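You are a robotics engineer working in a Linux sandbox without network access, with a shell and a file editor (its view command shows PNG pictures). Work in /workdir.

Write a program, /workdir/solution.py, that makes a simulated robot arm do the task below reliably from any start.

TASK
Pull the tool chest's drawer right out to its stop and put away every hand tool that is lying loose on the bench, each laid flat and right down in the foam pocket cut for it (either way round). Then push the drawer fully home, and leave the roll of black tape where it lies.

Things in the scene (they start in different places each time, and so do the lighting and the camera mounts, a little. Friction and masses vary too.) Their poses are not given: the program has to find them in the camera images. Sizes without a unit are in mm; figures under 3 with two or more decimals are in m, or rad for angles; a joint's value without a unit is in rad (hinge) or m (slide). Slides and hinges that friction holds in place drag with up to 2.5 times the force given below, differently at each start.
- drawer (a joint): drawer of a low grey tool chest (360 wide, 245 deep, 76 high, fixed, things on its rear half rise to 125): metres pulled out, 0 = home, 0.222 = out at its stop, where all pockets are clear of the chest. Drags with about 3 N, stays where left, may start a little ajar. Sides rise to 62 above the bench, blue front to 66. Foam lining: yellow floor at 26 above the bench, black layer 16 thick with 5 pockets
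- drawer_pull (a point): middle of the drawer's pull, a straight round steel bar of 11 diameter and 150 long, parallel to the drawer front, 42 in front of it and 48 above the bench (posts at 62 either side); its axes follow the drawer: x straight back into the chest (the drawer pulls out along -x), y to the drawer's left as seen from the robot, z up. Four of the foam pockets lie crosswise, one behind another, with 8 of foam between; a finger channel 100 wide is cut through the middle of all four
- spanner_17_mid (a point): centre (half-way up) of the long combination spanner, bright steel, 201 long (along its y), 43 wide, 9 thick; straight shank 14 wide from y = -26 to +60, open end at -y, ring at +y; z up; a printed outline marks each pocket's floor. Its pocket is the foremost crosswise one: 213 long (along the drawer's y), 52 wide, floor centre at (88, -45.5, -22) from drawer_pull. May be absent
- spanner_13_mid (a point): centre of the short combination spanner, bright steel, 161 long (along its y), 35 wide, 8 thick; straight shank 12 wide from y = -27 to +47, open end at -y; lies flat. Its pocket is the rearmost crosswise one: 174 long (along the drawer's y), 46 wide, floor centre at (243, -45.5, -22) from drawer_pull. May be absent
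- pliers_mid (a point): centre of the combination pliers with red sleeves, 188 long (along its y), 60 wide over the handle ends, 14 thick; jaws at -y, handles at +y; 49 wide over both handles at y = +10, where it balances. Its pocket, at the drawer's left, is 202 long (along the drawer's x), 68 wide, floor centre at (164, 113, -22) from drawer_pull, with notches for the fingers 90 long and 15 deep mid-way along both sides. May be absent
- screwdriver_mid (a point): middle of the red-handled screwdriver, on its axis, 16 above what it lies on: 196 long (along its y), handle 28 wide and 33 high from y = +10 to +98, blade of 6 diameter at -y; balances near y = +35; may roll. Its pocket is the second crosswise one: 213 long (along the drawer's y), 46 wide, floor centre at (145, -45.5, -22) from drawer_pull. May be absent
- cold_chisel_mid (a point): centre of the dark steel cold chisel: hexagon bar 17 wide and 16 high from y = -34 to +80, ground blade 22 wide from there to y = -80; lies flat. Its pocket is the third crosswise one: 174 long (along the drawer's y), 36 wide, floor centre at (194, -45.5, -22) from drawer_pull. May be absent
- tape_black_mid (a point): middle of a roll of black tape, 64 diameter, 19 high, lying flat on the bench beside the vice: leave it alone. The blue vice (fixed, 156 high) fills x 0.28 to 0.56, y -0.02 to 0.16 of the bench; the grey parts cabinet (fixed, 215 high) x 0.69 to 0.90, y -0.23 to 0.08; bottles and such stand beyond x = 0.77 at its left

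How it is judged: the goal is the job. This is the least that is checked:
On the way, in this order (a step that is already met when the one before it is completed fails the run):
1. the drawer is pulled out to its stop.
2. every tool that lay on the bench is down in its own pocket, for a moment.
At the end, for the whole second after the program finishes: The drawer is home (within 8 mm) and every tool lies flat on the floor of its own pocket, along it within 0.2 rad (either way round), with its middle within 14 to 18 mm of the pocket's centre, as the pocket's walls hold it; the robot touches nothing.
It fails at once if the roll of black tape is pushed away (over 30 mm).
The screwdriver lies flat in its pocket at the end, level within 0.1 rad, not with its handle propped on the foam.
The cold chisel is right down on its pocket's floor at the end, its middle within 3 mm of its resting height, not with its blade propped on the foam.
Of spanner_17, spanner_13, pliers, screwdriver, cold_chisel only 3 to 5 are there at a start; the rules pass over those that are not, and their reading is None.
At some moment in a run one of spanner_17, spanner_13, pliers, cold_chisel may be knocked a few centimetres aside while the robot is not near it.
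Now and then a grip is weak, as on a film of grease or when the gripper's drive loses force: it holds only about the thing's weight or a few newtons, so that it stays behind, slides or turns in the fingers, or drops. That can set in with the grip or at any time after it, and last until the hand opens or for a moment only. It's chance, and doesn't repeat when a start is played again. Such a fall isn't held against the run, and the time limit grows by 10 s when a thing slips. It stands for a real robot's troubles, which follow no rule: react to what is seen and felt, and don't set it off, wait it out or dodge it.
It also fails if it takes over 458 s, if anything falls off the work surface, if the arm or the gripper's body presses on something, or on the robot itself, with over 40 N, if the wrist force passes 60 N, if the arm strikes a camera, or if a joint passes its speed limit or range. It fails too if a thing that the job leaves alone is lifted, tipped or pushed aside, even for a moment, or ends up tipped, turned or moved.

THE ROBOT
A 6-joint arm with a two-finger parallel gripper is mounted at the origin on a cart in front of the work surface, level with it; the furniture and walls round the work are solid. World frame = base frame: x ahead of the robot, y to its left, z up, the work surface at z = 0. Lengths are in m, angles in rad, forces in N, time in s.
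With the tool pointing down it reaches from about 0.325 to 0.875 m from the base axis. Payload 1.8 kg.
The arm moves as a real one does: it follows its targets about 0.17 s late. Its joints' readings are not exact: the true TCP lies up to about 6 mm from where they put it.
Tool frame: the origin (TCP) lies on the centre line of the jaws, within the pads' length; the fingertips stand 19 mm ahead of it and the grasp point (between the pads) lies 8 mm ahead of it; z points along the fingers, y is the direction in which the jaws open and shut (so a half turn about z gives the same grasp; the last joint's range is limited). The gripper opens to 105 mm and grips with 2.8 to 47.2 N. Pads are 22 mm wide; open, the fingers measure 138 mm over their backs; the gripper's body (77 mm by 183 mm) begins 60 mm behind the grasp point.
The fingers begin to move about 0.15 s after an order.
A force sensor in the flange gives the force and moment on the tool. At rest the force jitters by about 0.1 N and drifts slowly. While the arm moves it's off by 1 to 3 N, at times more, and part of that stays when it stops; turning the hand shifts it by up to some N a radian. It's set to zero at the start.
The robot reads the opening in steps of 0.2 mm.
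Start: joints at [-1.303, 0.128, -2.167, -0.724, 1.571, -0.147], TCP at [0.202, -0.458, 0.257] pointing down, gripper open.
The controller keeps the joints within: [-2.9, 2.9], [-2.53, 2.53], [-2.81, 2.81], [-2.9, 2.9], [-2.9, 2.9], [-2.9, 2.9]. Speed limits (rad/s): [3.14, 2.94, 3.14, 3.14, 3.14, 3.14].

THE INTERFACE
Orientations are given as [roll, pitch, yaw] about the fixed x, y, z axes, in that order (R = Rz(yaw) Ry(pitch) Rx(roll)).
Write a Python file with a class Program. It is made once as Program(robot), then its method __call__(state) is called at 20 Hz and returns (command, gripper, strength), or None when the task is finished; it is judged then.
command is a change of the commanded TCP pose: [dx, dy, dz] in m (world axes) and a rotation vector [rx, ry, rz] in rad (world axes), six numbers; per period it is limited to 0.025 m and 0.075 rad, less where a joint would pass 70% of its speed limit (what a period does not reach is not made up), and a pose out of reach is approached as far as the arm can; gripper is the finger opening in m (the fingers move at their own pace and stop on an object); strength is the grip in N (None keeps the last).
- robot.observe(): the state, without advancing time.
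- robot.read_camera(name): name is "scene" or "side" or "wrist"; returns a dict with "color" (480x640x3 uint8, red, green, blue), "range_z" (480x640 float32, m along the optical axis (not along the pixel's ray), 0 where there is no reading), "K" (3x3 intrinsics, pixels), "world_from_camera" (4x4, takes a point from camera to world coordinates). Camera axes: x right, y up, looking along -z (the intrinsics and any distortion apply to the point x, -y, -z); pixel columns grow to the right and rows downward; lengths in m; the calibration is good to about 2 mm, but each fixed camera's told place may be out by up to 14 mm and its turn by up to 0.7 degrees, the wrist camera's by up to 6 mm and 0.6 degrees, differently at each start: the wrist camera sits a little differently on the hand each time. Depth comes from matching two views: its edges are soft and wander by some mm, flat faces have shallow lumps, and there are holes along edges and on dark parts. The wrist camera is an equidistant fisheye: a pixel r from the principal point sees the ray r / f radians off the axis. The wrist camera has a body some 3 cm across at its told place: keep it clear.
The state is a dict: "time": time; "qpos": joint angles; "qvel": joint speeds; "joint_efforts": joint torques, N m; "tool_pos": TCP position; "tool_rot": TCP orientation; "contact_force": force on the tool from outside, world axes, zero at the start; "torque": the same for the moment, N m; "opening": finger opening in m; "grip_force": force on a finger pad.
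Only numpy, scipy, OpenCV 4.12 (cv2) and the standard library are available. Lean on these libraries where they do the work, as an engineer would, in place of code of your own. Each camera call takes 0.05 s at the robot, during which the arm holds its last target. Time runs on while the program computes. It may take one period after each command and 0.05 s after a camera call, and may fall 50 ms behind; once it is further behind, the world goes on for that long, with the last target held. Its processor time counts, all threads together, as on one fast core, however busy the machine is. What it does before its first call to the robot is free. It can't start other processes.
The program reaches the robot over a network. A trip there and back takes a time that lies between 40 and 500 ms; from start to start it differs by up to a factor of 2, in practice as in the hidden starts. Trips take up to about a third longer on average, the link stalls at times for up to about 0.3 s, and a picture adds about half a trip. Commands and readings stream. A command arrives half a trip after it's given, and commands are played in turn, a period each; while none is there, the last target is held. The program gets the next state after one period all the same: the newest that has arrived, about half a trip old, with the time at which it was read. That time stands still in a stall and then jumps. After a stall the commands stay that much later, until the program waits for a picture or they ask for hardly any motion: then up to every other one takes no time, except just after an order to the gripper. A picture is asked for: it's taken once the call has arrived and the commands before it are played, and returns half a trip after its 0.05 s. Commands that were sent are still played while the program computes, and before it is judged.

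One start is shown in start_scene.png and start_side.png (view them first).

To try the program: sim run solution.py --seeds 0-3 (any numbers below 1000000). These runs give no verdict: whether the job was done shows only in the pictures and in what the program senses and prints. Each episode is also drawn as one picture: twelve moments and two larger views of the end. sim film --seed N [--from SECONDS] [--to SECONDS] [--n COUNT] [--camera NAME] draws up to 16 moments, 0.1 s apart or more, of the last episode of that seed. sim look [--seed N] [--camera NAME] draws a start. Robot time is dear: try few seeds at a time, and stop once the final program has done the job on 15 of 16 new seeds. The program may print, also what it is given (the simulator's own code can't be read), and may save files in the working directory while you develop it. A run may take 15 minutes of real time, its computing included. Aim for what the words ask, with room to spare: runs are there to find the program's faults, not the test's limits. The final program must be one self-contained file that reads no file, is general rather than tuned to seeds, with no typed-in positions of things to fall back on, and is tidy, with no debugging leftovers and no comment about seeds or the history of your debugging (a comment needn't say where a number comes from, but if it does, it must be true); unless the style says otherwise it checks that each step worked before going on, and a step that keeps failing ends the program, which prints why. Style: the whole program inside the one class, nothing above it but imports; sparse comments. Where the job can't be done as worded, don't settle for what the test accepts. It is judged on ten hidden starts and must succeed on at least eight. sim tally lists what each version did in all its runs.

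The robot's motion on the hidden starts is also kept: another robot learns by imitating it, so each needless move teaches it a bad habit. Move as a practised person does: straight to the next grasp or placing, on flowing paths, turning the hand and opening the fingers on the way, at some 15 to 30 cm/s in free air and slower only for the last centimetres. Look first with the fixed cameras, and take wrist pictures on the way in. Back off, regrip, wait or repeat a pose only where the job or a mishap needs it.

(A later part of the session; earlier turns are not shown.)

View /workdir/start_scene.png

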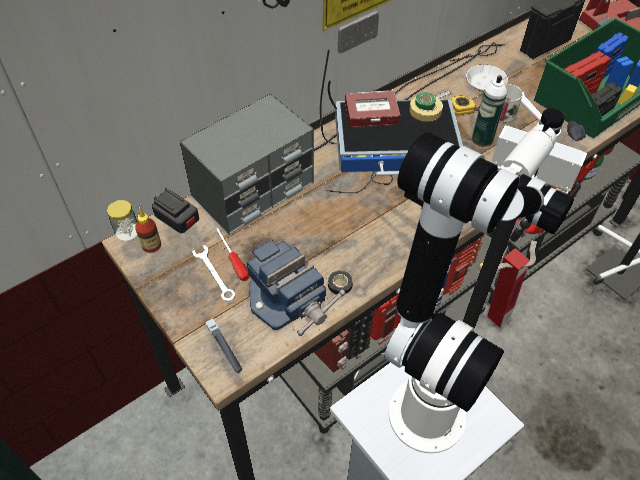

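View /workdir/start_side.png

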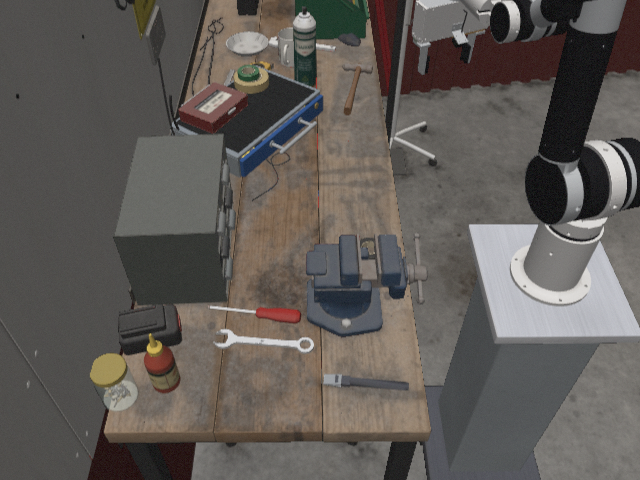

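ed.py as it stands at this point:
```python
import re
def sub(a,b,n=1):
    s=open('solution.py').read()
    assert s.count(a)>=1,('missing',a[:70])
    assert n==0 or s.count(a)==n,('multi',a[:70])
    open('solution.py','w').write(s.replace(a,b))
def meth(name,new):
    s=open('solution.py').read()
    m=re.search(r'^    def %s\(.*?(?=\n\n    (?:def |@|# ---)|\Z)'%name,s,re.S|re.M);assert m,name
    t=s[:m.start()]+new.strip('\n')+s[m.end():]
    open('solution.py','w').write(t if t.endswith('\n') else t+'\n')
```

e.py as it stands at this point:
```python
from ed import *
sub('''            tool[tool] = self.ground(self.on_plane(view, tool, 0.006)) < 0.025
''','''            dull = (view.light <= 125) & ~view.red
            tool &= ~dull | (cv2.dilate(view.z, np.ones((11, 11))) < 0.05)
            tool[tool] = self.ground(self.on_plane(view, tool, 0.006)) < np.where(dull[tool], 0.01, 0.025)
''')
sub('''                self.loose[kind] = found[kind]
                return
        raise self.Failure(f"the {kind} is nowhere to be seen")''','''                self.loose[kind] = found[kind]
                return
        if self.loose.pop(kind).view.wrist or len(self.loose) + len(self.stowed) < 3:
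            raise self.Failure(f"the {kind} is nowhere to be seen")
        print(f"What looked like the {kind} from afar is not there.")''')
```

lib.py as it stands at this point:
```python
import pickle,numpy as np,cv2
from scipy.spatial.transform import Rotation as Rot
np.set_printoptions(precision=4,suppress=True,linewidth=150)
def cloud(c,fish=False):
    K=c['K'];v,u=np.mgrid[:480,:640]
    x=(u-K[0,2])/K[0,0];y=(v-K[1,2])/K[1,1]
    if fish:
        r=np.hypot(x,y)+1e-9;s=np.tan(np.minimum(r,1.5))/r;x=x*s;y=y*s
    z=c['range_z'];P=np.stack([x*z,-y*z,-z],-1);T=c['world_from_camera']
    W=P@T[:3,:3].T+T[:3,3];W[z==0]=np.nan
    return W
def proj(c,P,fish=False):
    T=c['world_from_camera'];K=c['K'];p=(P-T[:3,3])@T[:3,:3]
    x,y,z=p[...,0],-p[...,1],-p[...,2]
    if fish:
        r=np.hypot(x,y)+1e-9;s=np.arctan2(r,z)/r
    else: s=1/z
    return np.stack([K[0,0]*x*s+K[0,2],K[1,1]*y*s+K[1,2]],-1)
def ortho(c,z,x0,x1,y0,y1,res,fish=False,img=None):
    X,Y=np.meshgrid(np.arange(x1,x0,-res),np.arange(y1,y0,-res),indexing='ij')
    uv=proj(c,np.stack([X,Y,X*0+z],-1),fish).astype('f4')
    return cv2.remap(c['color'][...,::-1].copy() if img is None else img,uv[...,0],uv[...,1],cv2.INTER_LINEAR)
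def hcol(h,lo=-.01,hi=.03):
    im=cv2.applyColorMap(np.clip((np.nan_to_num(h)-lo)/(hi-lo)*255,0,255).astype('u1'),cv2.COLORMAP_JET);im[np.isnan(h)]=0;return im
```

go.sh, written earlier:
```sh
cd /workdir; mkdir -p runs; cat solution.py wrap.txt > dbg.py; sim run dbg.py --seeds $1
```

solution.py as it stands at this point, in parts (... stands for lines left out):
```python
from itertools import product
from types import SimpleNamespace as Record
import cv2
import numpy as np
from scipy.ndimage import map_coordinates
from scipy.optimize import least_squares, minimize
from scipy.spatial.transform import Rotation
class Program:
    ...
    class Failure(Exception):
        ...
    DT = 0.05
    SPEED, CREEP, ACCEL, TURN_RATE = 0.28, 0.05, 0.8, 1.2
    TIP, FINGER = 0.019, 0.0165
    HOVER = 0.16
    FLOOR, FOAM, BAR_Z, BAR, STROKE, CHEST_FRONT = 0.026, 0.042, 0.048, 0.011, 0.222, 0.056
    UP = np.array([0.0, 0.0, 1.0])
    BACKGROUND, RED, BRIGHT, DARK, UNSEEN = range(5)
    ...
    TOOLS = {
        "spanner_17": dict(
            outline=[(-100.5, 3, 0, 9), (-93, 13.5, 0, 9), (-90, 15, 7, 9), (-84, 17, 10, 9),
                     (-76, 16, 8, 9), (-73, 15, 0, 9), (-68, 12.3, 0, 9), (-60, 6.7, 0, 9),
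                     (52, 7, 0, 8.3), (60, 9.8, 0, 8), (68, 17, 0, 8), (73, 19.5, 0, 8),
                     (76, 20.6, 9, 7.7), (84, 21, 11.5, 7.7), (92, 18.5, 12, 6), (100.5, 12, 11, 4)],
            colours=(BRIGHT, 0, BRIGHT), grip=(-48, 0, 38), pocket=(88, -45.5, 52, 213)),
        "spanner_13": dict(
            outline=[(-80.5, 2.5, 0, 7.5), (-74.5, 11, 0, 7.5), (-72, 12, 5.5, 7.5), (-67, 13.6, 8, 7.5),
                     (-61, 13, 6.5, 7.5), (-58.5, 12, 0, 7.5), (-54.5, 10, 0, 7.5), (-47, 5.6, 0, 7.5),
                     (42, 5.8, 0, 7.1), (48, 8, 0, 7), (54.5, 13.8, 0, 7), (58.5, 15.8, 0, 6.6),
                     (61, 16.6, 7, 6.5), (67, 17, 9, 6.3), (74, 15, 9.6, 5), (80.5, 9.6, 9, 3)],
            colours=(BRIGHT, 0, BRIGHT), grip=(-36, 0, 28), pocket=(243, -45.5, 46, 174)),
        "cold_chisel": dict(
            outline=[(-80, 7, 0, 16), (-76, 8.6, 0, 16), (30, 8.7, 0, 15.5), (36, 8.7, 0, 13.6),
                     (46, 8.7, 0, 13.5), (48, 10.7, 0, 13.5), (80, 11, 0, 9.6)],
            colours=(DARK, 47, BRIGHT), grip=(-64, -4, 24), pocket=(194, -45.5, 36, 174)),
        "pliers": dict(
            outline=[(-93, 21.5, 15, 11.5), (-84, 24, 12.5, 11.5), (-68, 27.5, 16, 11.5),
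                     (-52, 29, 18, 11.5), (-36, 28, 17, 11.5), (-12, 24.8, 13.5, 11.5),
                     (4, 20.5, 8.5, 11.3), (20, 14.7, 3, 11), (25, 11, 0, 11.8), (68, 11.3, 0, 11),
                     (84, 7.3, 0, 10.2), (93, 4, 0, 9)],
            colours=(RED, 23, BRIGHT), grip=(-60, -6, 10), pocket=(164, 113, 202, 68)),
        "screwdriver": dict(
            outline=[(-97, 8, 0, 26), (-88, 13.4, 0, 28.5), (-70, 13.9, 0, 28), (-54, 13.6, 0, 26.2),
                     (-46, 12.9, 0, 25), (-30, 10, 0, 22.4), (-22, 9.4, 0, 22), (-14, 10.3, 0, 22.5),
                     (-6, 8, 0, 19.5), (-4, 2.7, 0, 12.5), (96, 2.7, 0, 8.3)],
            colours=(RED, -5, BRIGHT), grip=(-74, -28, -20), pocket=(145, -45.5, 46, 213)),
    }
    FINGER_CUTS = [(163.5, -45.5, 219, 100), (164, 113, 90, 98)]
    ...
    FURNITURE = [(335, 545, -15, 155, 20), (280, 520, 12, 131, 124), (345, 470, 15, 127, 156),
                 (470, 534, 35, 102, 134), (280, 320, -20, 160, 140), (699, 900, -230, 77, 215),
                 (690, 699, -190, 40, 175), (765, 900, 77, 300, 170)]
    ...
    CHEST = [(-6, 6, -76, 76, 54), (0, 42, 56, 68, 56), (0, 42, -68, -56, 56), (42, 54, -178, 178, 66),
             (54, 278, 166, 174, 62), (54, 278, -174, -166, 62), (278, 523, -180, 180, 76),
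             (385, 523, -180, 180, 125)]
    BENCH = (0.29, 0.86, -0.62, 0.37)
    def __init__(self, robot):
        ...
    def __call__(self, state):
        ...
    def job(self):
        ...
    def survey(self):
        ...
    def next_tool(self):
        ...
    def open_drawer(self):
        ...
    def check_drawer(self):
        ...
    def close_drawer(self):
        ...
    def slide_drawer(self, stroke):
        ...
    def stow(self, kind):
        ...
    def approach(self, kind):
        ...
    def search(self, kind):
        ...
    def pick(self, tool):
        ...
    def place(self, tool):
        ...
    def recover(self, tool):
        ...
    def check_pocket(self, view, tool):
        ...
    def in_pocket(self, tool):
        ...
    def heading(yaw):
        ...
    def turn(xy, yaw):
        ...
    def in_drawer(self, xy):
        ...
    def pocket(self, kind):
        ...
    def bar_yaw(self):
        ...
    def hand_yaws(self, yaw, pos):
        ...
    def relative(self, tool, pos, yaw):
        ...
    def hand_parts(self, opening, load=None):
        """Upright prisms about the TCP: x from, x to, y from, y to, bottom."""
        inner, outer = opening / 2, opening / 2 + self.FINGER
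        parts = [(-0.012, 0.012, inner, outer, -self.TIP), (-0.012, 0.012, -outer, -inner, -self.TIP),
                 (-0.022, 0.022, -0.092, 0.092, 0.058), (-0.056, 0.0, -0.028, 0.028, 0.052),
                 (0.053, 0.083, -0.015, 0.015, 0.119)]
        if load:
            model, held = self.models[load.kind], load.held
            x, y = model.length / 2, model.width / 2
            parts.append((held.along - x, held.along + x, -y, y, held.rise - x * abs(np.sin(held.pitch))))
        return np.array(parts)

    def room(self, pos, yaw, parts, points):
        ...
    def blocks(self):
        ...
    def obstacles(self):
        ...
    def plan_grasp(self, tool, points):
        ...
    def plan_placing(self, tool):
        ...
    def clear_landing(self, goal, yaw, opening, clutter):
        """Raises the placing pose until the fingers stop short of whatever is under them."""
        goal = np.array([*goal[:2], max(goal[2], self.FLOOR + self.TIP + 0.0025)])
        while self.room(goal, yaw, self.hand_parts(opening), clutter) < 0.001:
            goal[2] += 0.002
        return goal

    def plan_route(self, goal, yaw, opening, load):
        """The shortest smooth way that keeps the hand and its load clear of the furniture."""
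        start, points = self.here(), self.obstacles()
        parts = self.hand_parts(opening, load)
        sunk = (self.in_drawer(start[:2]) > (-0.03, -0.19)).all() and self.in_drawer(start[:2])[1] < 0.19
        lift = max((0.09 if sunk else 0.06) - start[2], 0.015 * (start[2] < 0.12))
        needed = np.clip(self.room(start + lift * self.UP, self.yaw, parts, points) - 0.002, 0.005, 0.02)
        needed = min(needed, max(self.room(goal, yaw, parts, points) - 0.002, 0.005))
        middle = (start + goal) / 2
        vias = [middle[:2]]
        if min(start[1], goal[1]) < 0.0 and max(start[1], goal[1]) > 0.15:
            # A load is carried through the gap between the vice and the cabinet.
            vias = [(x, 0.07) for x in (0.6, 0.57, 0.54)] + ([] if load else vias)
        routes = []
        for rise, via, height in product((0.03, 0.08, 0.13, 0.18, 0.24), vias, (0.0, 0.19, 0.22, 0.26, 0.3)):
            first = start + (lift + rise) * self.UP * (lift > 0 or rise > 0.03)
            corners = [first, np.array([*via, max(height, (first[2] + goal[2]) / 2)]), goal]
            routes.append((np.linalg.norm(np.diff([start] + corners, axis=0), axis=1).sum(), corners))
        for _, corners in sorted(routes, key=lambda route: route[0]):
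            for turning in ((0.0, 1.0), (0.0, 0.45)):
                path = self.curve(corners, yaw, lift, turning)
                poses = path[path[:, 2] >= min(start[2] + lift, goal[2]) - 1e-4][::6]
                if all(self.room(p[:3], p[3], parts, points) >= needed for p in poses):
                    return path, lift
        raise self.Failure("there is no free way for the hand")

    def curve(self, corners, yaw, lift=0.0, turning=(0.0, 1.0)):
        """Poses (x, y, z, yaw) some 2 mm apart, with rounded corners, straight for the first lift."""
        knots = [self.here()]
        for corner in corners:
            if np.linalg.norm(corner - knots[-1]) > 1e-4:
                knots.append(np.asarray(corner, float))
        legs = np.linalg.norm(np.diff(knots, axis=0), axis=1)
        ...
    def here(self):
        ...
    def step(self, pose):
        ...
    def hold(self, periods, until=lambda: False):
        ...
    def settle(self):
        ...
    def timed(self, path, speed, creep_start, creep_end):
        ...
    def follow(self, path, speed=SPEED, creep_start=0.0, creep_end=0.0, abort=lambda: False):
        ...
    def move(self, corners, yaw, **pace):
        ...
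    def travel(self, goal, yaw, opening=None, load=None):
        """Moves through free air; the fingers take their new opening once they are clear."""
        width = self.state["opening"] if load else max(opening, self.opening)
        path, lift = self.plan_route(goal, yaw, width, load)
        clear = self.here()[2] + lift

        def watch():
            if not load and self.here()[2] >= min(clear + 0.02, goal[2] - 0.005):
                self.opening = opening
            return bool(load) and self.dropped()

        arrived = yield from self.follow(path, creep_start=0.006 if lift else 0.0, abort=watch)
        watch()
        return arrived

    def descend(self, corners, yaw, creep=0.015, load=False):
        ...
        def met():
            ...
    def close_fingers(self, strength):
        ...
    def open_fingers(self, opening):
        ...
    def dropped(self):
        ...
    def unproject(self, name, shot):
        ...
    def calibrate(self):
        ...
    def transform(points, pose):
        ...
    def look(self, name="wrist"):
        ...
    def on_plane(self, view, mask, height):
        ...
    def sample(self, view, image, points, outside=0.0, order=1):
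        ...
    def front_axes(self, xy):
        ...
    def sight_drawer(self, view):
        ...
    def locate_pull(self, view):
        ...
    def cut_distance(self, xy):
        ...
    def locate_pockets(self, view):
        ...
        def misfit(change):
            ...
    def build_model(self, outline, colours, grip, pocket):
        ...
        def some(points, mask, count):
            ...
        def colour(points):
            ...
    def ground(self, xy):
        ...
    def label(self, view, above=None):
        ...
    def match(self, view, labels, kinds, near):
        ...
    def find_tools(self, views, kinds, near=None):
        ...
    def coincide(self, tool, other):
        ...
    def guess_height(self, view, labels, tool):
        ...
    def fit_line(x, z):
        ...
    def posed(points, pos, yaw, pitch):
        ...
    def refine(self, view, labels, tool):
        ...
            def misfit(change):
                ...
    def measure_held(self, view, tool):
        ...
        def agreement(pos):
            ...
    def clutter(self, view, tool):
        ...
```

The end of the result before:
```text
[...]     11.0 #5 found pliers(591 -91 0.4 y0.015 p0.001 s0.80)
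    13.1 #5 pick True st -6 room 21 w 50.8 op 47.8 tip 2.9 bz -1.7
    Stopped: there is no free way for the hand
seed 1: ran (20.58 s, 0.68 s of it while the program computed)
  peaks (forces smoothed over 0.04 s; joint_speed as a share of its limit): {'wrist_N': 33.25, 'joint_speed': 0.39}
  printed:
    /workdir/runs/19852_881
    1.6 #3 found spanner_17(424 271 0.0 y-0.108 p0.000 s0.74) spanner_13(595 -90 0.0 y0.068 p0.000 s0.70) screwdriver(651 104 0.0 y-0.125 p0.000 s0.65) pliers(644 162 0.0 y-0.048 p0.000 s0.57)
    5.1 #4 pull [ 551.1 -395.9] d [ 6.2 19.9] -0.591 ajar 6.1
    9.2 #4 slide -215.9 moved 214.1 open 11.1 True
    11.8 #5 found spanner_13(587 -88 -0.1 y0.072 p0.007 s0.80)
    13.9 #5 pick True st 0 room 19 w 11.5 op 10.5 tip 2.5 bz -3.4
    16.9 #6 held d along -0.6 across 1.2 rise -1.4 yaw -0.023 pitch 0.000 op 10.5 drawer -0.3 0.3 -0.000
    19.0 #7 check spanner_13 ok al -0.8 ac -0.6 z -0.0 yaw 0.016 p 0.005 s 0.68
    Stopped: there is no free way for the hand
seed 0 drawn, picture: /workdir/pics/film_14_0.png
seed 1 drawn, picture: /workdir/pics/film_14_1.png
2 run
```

```bash
cd /workdir; cat > e.py <<'E'
from ed import *
meth('plan_route','''
    def plan_route(self, goal, yaw, opening, load):
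        """The shortest smooth way that keeps the hand and its load clear of the furniture, and its straight lift."""
        start, points = self.here(), self.obstacles()
        parts = self.hand_parts(opening, load)
        over_drawer = (abs(self.in_drawer(start[:2]) - (0.14, 0.0)) < 0.19).all()
        least = max((0.105 if over_drawer else 0.055) - start[2], 0.015 * (start[2] < 0.12))
        ends = min(self.room(start + least * self.UP, self.yaw, parts, points), self.room(goal, yaw, parts, points))
        needed = np.clip(ends - 0.004, 0.005, 0.02)
        vias = [(start[:2] + goal[:2]) / 2]
        if min(start[1], goal[1]) < 0.0 and max(start[1], goal[1]) > 0.15:
            # A load is carried through the gap between the vice and the cabinet.
            vias = [(x, 0.07) for x in (0.6, 0.57, 0.54)] + ([] if load else vias)
        routes = []
        for rise, via, height in product((0.05, 0.09, 0.13, 0.17, 0.21, 0.27), vias, (0.0, 0.19, 0.22, 0.26, 0.3)):
            rise *= least > 0 or rise > 0.05
            first = start + (least + rise) * self.UP
            level = (first[2] + goal[2]) / 2
            if height == 0 or height > level:
                corners = [first, np.array([*via, max(height, level)]), goal]
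                length = np.linalg.norm(np.diff([start] + corners, axis=0), axis=1).sum()
                routes += [(length, corners, least), (length + 0.04, corners, least + max(rise - 0.04, 0))]
        for (_, corners, lift), turning in product(sorted(routes, key=lambda r: r[0]), ((0, 1), (0, 0.45), (0.25, 1))):
            path = self.curve(corners, yaw, lift, turning)
            if all(self.room(p[:3], p[3], parts, points) >= needed for p in path[int(lift / 0.002) + 3::6]):
                return path, lift
        raise self.Failure("there is no free way for the hand")
''')
sub('''            x, y = model.length / 2, model.width / 2
            parts.append((held.along - x, held.along + x, -y, y, held.rise - x * abs(np.sin(held.pitch))))''',
'''            for half in np.array_split(model.outline[abs(model.outline[:, 0]) <= model.length / 2], 3):
                ends = half[[0, -1], 0]
                x0, x1 = sorted(held.along + ends * np.cos(held.yaw) * np.cos(held.pitch))
                parts.append((x0, x1, -half[:, 1].max(), half[:, 1].max(), held.rise + min(ends * np.sin(held.pitch))))''')
sub('for half in np','for third in np');sub('half[','third[',3)
sub('''        clear = self.here()[2] + lift
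''','''        clear = min(self.here()[2] + lift, goal[2] - 0.005)
''')
sub('self.here()[2] >= min(clear + 0.02, goal[2] - 0.005)','self.here()[2] >= clear')
E
python3 e.py; cat >> wrap.txt <<'E'
    def plan_route(s, *a):
        t = time.process_time(); r = super().plan_route(*a); t = time.process_time() - t
        p = r[0]; s.rt = 'route len %.2f top %.2f lift %.3f cpu %.2f' % (np.linalg.norm(np.diff(p[:, :3], axis=0), axis=1).sum(), p[:, 2].max(), r[1], t)
        if t > .1 or p[:, 2].max() > .225: s.P(s.rt)
        return r
E
sh go.sh 0-1
```

```text
seed 0: ran (19.62 s, 0.93 s of it while the program computed)
  peaks (forces smoothed over 0.04 s; joint_speed as a share of its limit): {'wrist_N': 32.87, 'joint_speed': 0.4}
  printed:
    /workdir/runs/19923_849
    1.2 #3 found spanner_13(405 264 0.0 y-0.118 p0.000 s0.72) cold_chisel(660 249 0.0 y-0.040 p0.000 s0.66) pliers(576 -102 0.0 y-0.010 p0.000 s0.65) spanner_17(621 86 0.0 y0.105 p0.000 s0.49)
    4.6 #4 pull [ 542.6 -406.4] d [3.3 3.8] -0.703 ajar 20.6
    8.5 #4 slide -201.4 moved 198.7 open 16.5 True
    10.9 #5 found pliers(592 -91 0.5 y0.015 p0.001 s0.83)
    12.9 #5 pick True st -6 room 21 w 50.8 op 47.6 tip 3.0 bz -1.7
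    15.1 #6 held d along -0.9 across 0.1 rise -4.4 yaw -0.001 pitch -0.125 op 47.6 drawer 0.9 -0.9 -0.001
    16.3 #6 DESCENT ABORTED
    16.3 #6 DROPPED pliers [ 0.588 -0.301  0.119]
    17.9 #7 found pliers(588 -280 36.4 y-0.643 p-0.125 s0.70)
    Stopped: there is no room to grasp the pliers
seed 1: ran (63.88 s, 1.62 s of it while the program computed)
  peaks (forces smoothed over 0.04 s; joint_speed as a share of its limit): {'wrist_N': 34.77, 'joint_speed': 0.4}
  printed:
    /workdir/runs/19923_881
    1.6 #3 found spanner_17(419 271 0.0 y-0.108 p0.000 s0.74) spanner_13(590 -89 0.0 y0.070 p0.000 s0.69) screwdriver(646 105 0.0 y-0.123 p0.000 s0.61) pliers(645 161 0.0 y-0.050 p0.000 s0.56)
    5.1 #4 pull [ 551. -396.] d [ 6.1 24.4] -0.594 ajar 5.9
    9.1 #4 slide -216.1 moved 214.1 open 11.1 True
    11.8 #5 found spanner_13(587 -88 -0.1 y0.073 p0.009 s0.76)
    13.8 #5 pick True st 0 room 19 w 11.5 op 10.5 tip 2.5 bz -3.4
    16.8 #6 held d along -0.6 across 1.6 rise -1.4 yaw -0.032 pitch 0.001 op 10.3 drawer 0.1 0.7 -0.003
    18.9 #7 check spanner_13 ok al -0.6 ac -0.8 z -0.1 yaw 0.026 p 0.006 s 0.69
    22.8 #8 found pliers(643 174 0.5 y-0.015 p0.002 s0.79)
    24.8 #8 pick True st -6 room 5 w 50.8 op 48.0 tip 3.0 bz -3.8
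    28.2 #9 held d along -0.4 across 0.0 rise -2.0 yaw -0.002 pitch -0.050 op 48.0 drawer 0.3 -0.9 0.000
    30.4 #10 check pliers ok al -2.0 ac -0.8 z 0.5 yaw -0.015 p 0.000 s 0.49
    30.4 #10 route len 0.69 top 0.23 lift 0.054 cpu 0.08
    34.2 #11 found spanner_17(416 271 -0.1 y-0.108 p0.008 s0.78)
    36.2 #11 pick True st 0 room 47 w 13.8 op 13.7 tip 2.5 bz -2.8
    36.2 #11 route len 0.80 top 0.23 lift 0.033 cpu 0.12
    40.5 #12 held d along -0.2 across -0.6 rise -1.3 yaw 0.007 pitch -0.001 op 13.7 drawer -0.1 1.0 -0.000
    42.6 #13 check spanner_17 ok al -0.6 ac 0.7 z -0.0 yaw -0.012 p 0.008 s 0.66
    46.2 #14 found screwdriver(641 106 0.7 y-0.119 p0.012 s0.88)
    48.2 #14 pick True st -31 room 12 w 24.4 op 25.5 tip 3.0 bz -3.6
    48.2 #14 route len 0.73 top 0.24 lift 0.033 cpu 0.12
    52.3 #15 held d along -0.8 across 0.0 rise -1.0 yaw 0.013 pitch 0.006 op 25.5 drawer -0.3 -0.3 -0.001
    54.5 #16 check screwdriver ok al -0.1 ac 0.4 z 1.0 yaw 0.000 p 0.009 s 0.72
    56.7 #17 check spanner_13 ok al 1.1 ac 2.9 z -1.6 yaw -0.003 p 0.026 s 0.59
    56.7 #17 check pliers ok al 1.5 ac 0.2 z 0.3 yaw -0.014 p 0.001 s 0.49
    56.7 #17 check spanner_17 ok al -1.1 ac -1.0 z -0.2 yaw -0.013 p 0.009 s 0.58
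    56.7 #17 check screwdriver ok al -2.6 ac -2.6 z -1.2 yaw -0.016 p -0.041 s 0.47
    61.1 #17 slide 222.0 moved 222.3 open 13.9 True
    62.4 #18 pull [ 558.5 -401.4] d [1.7 3.6] -0.592 ajar -3.7
    Put away: spanner_13, pliers, spanner_17, screwdriver.
seed 0 drawn, picture: /workdir/pics/film_16_0.png
seed 1 drawn, picture: /workdir/pics/film_16_1.png
2 run
```

View /workdir/pics/film_16_1.png

```bash
cd /workdir; cat > rv.py <<'E'
from lib import *
import sys,glob
def trace(d):
    out=[];f=open(d+'/trace.pkl','rb')
    while True:
        try: out+=pickle.load(f)
        except EOFError: return out
def shot(d,n): return pickle.load(open('%s/%03d.pkl'%(d,n),'rb'))
class Fake:
    def __init__(s,d): s.d=d
    def read_camera(s,n): return s.d['shot']
    def observe(s): return s.d['state']
def prog(d,n):
    import solution
    D=shot(d,n);p=solution.Program(Fake(D));p.drawer=D['drawer'];p.mount=D['mount'];p.told_mount=D['told'];p.bench_z=D['bz'];p.state=D['state']
    p.pos=D['state']['tool_pos'].copy();p.yaw=D['state']['tool_rot'][2]
    return p,p.look(D['name']),D
pal=np.array([[0,90,0],[0,0,255],[255,255,255],[255,120,0],[0,0,0]],'u1')
if __name__=='__main__':
    d='runs/'+sys.argv[1]
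    if sys.argv[2]=='t':
        for s,p,y,o,f in trace(d):
            if float(sys.argv[3])<=s['time']<=float(sys.argv[4]): print('%.2f'%s['time'],(p*1000).round(1),(s['tool_pos']*1000).round(1),'F',s['contact_force'].round(1),'op %.1f/%.1f g %.1f/%.0f'%(s['opening']*1000,o*1000,s['grip_force'],f))
    else:
        cols=[]
        for n in sys.argv[2:]:
            p,v,D=prog(d,int(n));cols.append(np.vstack([D['shot']['color'][...,::-1],pal[p.label(v)]]))
        rows=[np.hstack((cols[i:i+3]+[cols[0]*0]*2)[:min(3,len(cols))]) for i in range(0,len(cols),3)]
        cv2.imwrite('m1.png',np.vstack(rows))
E
python3 rv.py 19923_849 t 12.3 16.6;python3 rv.py 19923_849 5 6 7; cp m1.png m2.png; python3 rv.py 19923_881 10 16 17
```

View /workdir/m2.png

View /workdir/m1.png

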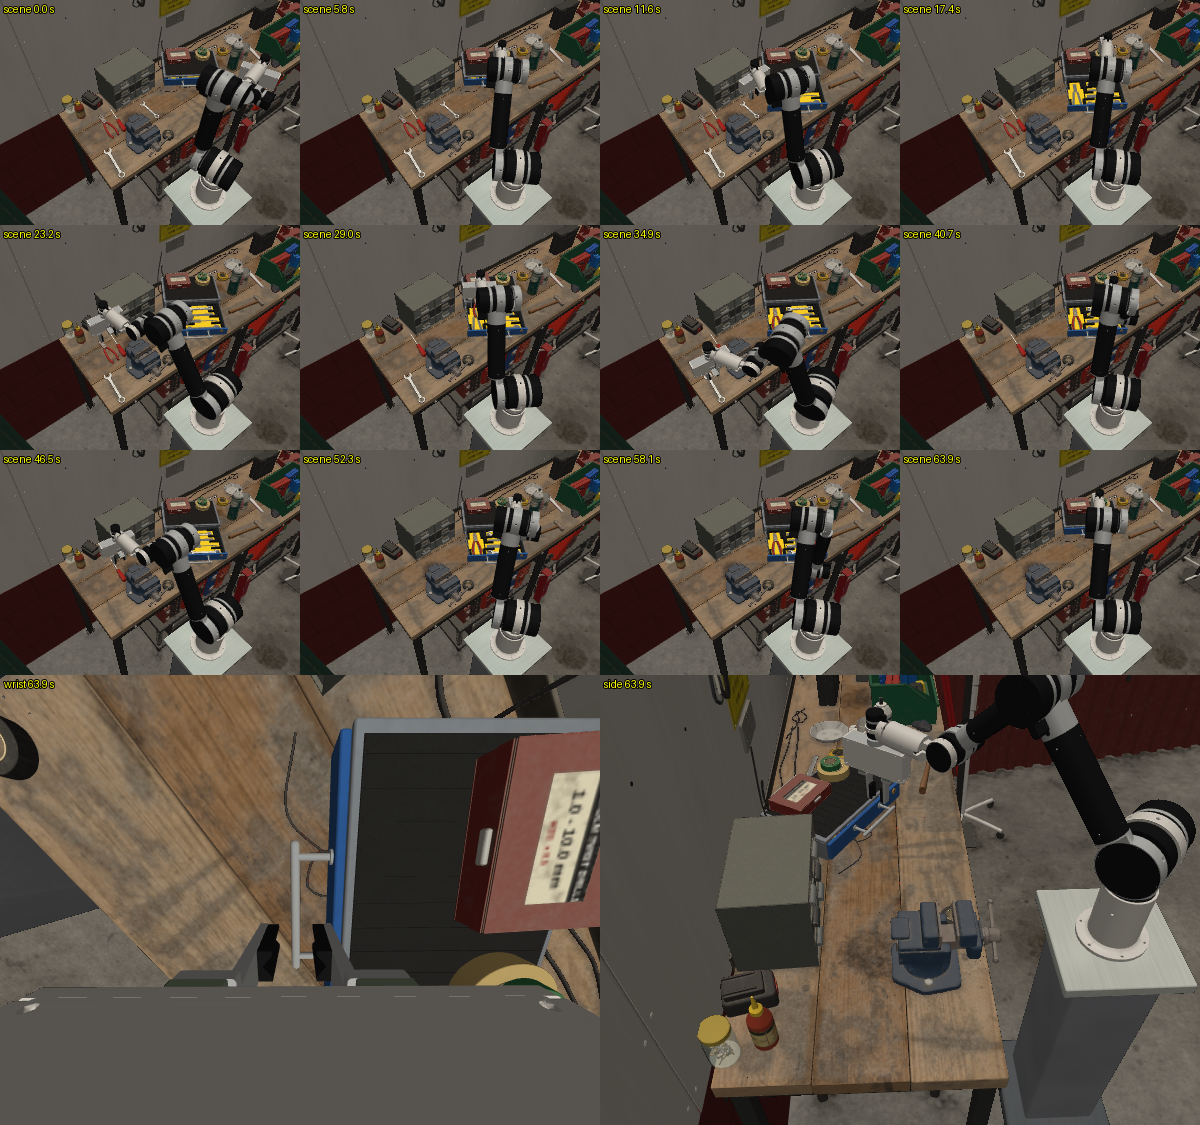

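```text
12.30 [585.5 -91.1  20.3] [583.2 -90.6  34.4] F [-8.4 -2.8 -0.8] op 68.7/0.0 g 0.0/30
12.37 [585.5 -91.1  20.3] [583.9 -90.8  30.8] F [-7.9 -3.  -0.2] op 68.7/0.0 g 0.0/30
12.42 [585.5 -91.1  20.3] [584.7 -91.   29.3] F [-8.6 -2.8 -0.3] op 68.7/0.0 g 0.0/30
12.46 [585.5 -91.1  20.3] [585.3 -91.2  28.1] F [-8.4 -2.9  0.3] op 68.7/0.0 g 0.0/30
12.51 [585.5 -91.1  20.3] [585.8 -91.3  26.5] F [-7.7 -2.5  0. ] op 68.7/0.0 g 0.0/30
12.57 [585.5 -91.1  20.3] [585.9 -91.4  24.5] F [-7.8 -2.5 -0.1] op 68.7/0.0 g 0.0/30
12.62 [585.5 -91.1  20.3] [585.7 -91.3  22.9] F [-7.9 -3.1  0.3] op 68.7/0.0 g 0.0/30
12.65 [585.5 -91.1  20.3] [585.6 -91.3  22.1] F [-7.8 -3.   0.1] op 68.1/0.0 g 0.0/30
12.72 [585.5 -91.1  20.3] [585.5 -91.3  21.4] F [-8.1 -3.  -0.4] op 59.7/0.0 g 0.0/30
12.76 [585.5 -91.1  20.3] [585.6 -91.3  21.4] F [-7.9 -3.2  0.3] op 52.7/0.0 g 0.0/30
12.80 [585.5 -91.1  20.3] [585.7 -91.3  21.4] F [-8.1 -2.9 -0.7] op 48.0/0.0 g 29.3/30
12.86 [585.5 -91.1  21.5] [585.7 -91.3  21.4] F [-8.2 -3.1 -1.2] op 47.6/0.0 g 29.2/30
12.91 [585.5 -91.1  23.3] [585.7 -91.3  21.4] F [-8.1 -3.2 -1. ] op 47.6/0.0 g 29.2/30
12.97 [585.5 -91.1  25.7] [585.7 -91.3  21.4] F [-8.1 -3.3 -0.8] op 47.6/0.0 g 29.2/30
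13.02 [585.5 -91.1  29. ] [585.7 -91.3  21.4] F [-7.8 -2.9 -0.9] op 47.6/0.0 g 29.2/30
13.07 [585.5 -91.1  34.1] [585.7 -91.3  21.5] F [-7.8 -3.  -1. ] op 47.6/0.0 g 29.2/30
13.12 [585.5 -91.1  41.1] [585.8 -91.3  21.5] F [-8.1 -3.  -1.8] op 47.6/0.0 g 29.2/30
13.17 [585.5 -91.1  50. ] [586.  -91.4  21.7] F [-8.  -2.8 -1.4] op 47.6/0.0 g 29.2/30
13.22 [585.5 -91.4  59.9] [586.  -91.4  21.7] F [-8.1 -3.1 -1.6] op 47.6/0.0 g 29.2/30
13.26 [585.5 -92.7  69.7] [586.  -91.4  21.7] F [-7.8 -3.2 -1.7] op 47.6/0.0 g 29.2/30
13.31 [585.5 -95.3  79.1] [586.  -91.4  21.7] F [-7.9 -3.  -1.7] op 47.6/0.0 g 29.2/30
13.36 [585.5 -99.2  87.8] [586.  -91.4  21.7] F [-8.  -2.9 -2. ] op 47.6/0.0 g 29.2/30
13.42 [ 585.4 -104.7   95.8] [586.  -91.4  22.5] F [-7.7 -2.9 -2.6] op 47.6/0.0 g 29.2/30
13.47 [ 585.3 -111.7  103.1] [585.8 -91.3  24.5] F [-8.6 -2.8 -3.5] op 47.6/0.0 g 29.2/30
13.52 [ 585.2 -120.1  109.4] [586.4 -91.5  29.1] F [-8.6 -2.2 -3.7] op 47.6/0.0 g 29.2/30
13.57 [ 585.2 -129.4  114.5] [587.6 -91.9  36.3] F [-8.  -3.1 -3.6] op 47.6/0.0 g 29.2/30
13.61 [ 585.1 -138.9  118.4] [588.3 -92.1  43.5] F [-7.9 -2.9 -3.6] op 47.6/0.0 g 29.1/30
13.67 [ 585.  -148.4  121.5] [589.  -92.3  54.5] F [-7.7 -3.  -3. ] op 47.6/0.0 g 29.1/30
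13.71 [ 584.9 -157.7  124.4] [589.5 -92.4  62.7] F [-8.4 -3.3 -3. ] op 47.6/0.0 g 29.1/30
13.75 [ 584.8 -167.   127.4] [590.1 -92.6  71.1] F [-7.9 -2.4 -2.1] op 47.6/0.0 g 29.2/30
13.81 [ 584.7 -176.2  130.3] [590.1 -94.1  81.9] F [-8.5 -2.6 -1.9] op 47.6/0.0 g 29.2/30
13.86 [ 584.6 -185.4  133.2] [589.2 -97.3  90. ] F [-8.2 -2.1 -2.2] op 47.6/0.0 g 29.2/30
13.91 [ 584.5 -194.6  136.1] [ 587.5 -102.1   96.8] F [-8.5 -2.6 -2.1] op 47.6/0.0 g 29.2/30
13.97 [ 584.4 -204.   139.1] [ 586.4 -109.9  104.1] F [-8.7 -1.9 -1.4] op 47.6/0.0 g 29.1/30
14.00 [ 584.3 -213.5  142.1] [ 586.4 -115.1  108.1] F [-7.6 -1.3 -1.3] op 47.6/0.0 g 29.1/30
14.05 [ 584.2 -223.2  145.2] [ 586.5 -123.8  113.5] F [-7.8 -1.2 -2.1] op 47.6/0.0 g 29.1/30
14.10 [ 584.1 -233.3  148.4] [ 586.6 -132.9  117.7] F [-7.4 -1.3 -0.8] op 47.6/0.0 g 29.1/30
14.15 [ 584.  -243.8  151.7] [ 586.4 -142.1  121.1] F [-7.1 -0.4 -2.4] op 47.6/0.0 g 29.2/30
14.22 [ 583.9 -254.7  155.1] [ 586.2 -154.4  124.9] F [-6.2 -1.7 -2.6] op 47.6/0.0 g 29.2/30
14.27 [ 583.8 -265.1  158.4] [ 586.  -163.6  127.5] F [-6.7 -2.3 -2.8] op 47.6/0.0 g 29.2/30
14.30 [ 583.7 -274.3  161.3] [ 585.9 -169.7  129.3] F [-6.  -0.5 -2.3] op 47.6/0.0 g 29.2/30
14.37 [ 583.6 -282.1  163.8] [ 585.8 -182.   133.1] F [-6.2 -0.8 -2.5] op 47.6/0.0 g 29.1/30
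14.42 [ 583.5 -288.3  165.8] [ 585.8 -191.3  136. ] F [-5.2 -0.5 -2.7] op 47.6/0.0 g 29.1/30
14.47 [ 583.5 -292.8  167.2] [ 585.8 -200.8  138.9] F [-4.8 -0.4 -1.9] op 47.6/0.0 g 29.1/30
14.52 [ 583.5 -295.2  167.9] [ 585.9 -210.4  142. ] F [-4.9  0.5 -2.1] op 47.6/0.0 g 29.1/30
14.57 [ 583.4 -296.4  168.3] [ 585.9 -220.3  145.1] F [-4.4 -0.7 -2. ] op 47.6/0.0 g 29.1/30
14.61 [ 583.5 -296.5  167.1] [ 585.9 -228.8  147.8] F [-4.4 -0.5 -2.1] op 47.6/0.0 g 29.1/10
15.20 [ 583.6 -296.6  164.6] [ 583.9 -295.9  170.2] F [-3.9 -0.3 -2.4] op 47.6/0.0 g 29.2/10
15.24 [ 583.7 -296.8  159.9] [ 583.9 -296.1  170.3] F [-3.3  0.3 -2.5] op 47.6/0.0 g 29.1/10
15.29 [ 583.9 -297.   153.4] [ 583.9 -296.3  170.3] F [-3.8  0.4 -2.5] op 47.6/0.0 g 29.1/10
15.34 [ 584.2 -297.3  144.9] [ 583.9 -296.4  170.4] F [-3.8  0.1 -2.6] op 47.6/0.0 g 29.2/10
15.40 [ 584.4 -297.6  135.3] [ 583.9 -296.6  170.4] F [-3.7  0.  -2.5] op 47.6/0.0 g 29.2/10
15.45 [ 584.6 -297.8  125.6] [ 583.9 -296.6  170.4] F [-3.3  0.3 -2.3] op 48.4/0.0 g 9.6/10
15.50 [ 584.8 -298.   115.9] [ 583.8 -296.8  170.5] F [-3.4 -0.3 -2.6] op 49.0/0.0 g 9.7/10
15.55 [ 584.8 -298.1  106.3] [ 583.8 -296.8  170.5] F [-3.7 -0.4 -2.8] op 49.0/0.0 g 9.6/10
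15.58 [ 584.9 -298.1   97.6] [ 583.8 -296.9  170.4] F [-3.3 -0.3 -1.7] op 49.0/0.0 g 9.6/10
15.65 [ 584.9 -298.1   90.7] [ 583.6 -296.8  168. ] F [-3.3 -0.2 -2.7] op 49.0/0.0 g 9.5/10
15.69 [ 584.9 -298.1   85.7] [ 584.4 -297.4  165.9] F [-3.5 -0.1 -2.1] op 48.8/0.0 g 9.5/10
15.75 [ 584.9 -298.1   82.6] [ 586.1 -298.7  161.3] F [-2.9 -0.3 -1.6] op 48.6/0.0 g 9.3/10
15.79 [ 584.9 -298.1   80.2] [ 587.3 -299.6  156.3] F [-2.8  0.3 -1.9] op 48.6/0.0 g 9.1/10
15.84 [ 584.9 -298.1   77.7] [ 588.1 -300.2  148.3] F [-3.   0.4 -1.8] op 48.4/0.0 g 8.9/10
15.88 [ 584.9 -298.1   75.3] [ 588.2 -300.4  140.4] F [-2.7  0.1 -2.3] op 48.4/0.0 g 8.8/10
15.94 [ 584.9 -298.1   72.9] [ 588.4 -300.6  129.2] F [-3.1  0.5 -1.7] op 45.8/0.0 g 8.3/10
15.99 [ 584.9 -298.1   70.5] [ 588.2 -300.6  119.1] F [-3.6 -0.7 -1.4] op 44.6/0.0 g 7.0/10
16.04 [ 584.9 -298.1   68.1] [ 588.2 -300.7  109.9] F [-2.6 -0.2  0.2] op 27.1/0.0 g 0.0/10
16.09 [ 584.9 -298.1   65.6] [ 588.  -300.6  101.5] F [-3.   0.3 -0. ] op 10.5/0.0 g 0.0/10
16.15 [ 584.9 -298.1   63.8] [ 587.6 -300.4   93.5] F [-3.1 -0.3 -0.9] op 3.0/0.0 g 0.0/10
16.20 [ 584.9 -298.1   62.6] [ 587.1 -300.    88.2] F [-3.5 -0.6 -0.8] op 1.0/0.0 g 0.0/10
16.24 [ 584.9 -298.1   62. ] [ 586.7 -299.8   85. ] F [-3.5 -0.3 -0.1] op 0.4/0.0 g 0.0/10
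16.30 [ 584.9 -298.1   62. ] [ 586.4 -299.6   81.8] F [-3.4 -0.5 -0.3] op 0.4/20.0 g 0.0/15
16.35 [ 584.9 -298.1   62. ] [ 586.4 -299.6   79.6] F [-3.7 -0.3  0.3] op 0.4/20.0 g 0.0/15
16.38 [ 584.9 -298.1   62. ] [ 586.3 -299.5   78.2] F [-4.  -0.3  0.3] op 0.4/20.0 g 0.0/15
16.40 [ 584.9 -298.1   62. ] [ 586.3 -299.5   77.4] F [-4.2 -0.5  0.2] op 0.4/20.0 g 0.0/15
16.50 [ 584.9 -298.1   62. ] [ 586.  -299.3   72.4] F [-3.3  0.2  0. ] op 0.4/20.0 g 0.0/15
16.55 [ 584.9 -298.1   63.2] [ 585.7 -299.1   69.7] F [-3.8  0.4  0.1] op 0.4/20.0 g 0.0/15
16.59 [ 584.9 -298.1   65.2] [ 585.5 -299.    67.5] F [-3.9 -0.3 -0.3] op 0.4/20.0 g 0.0/15
```

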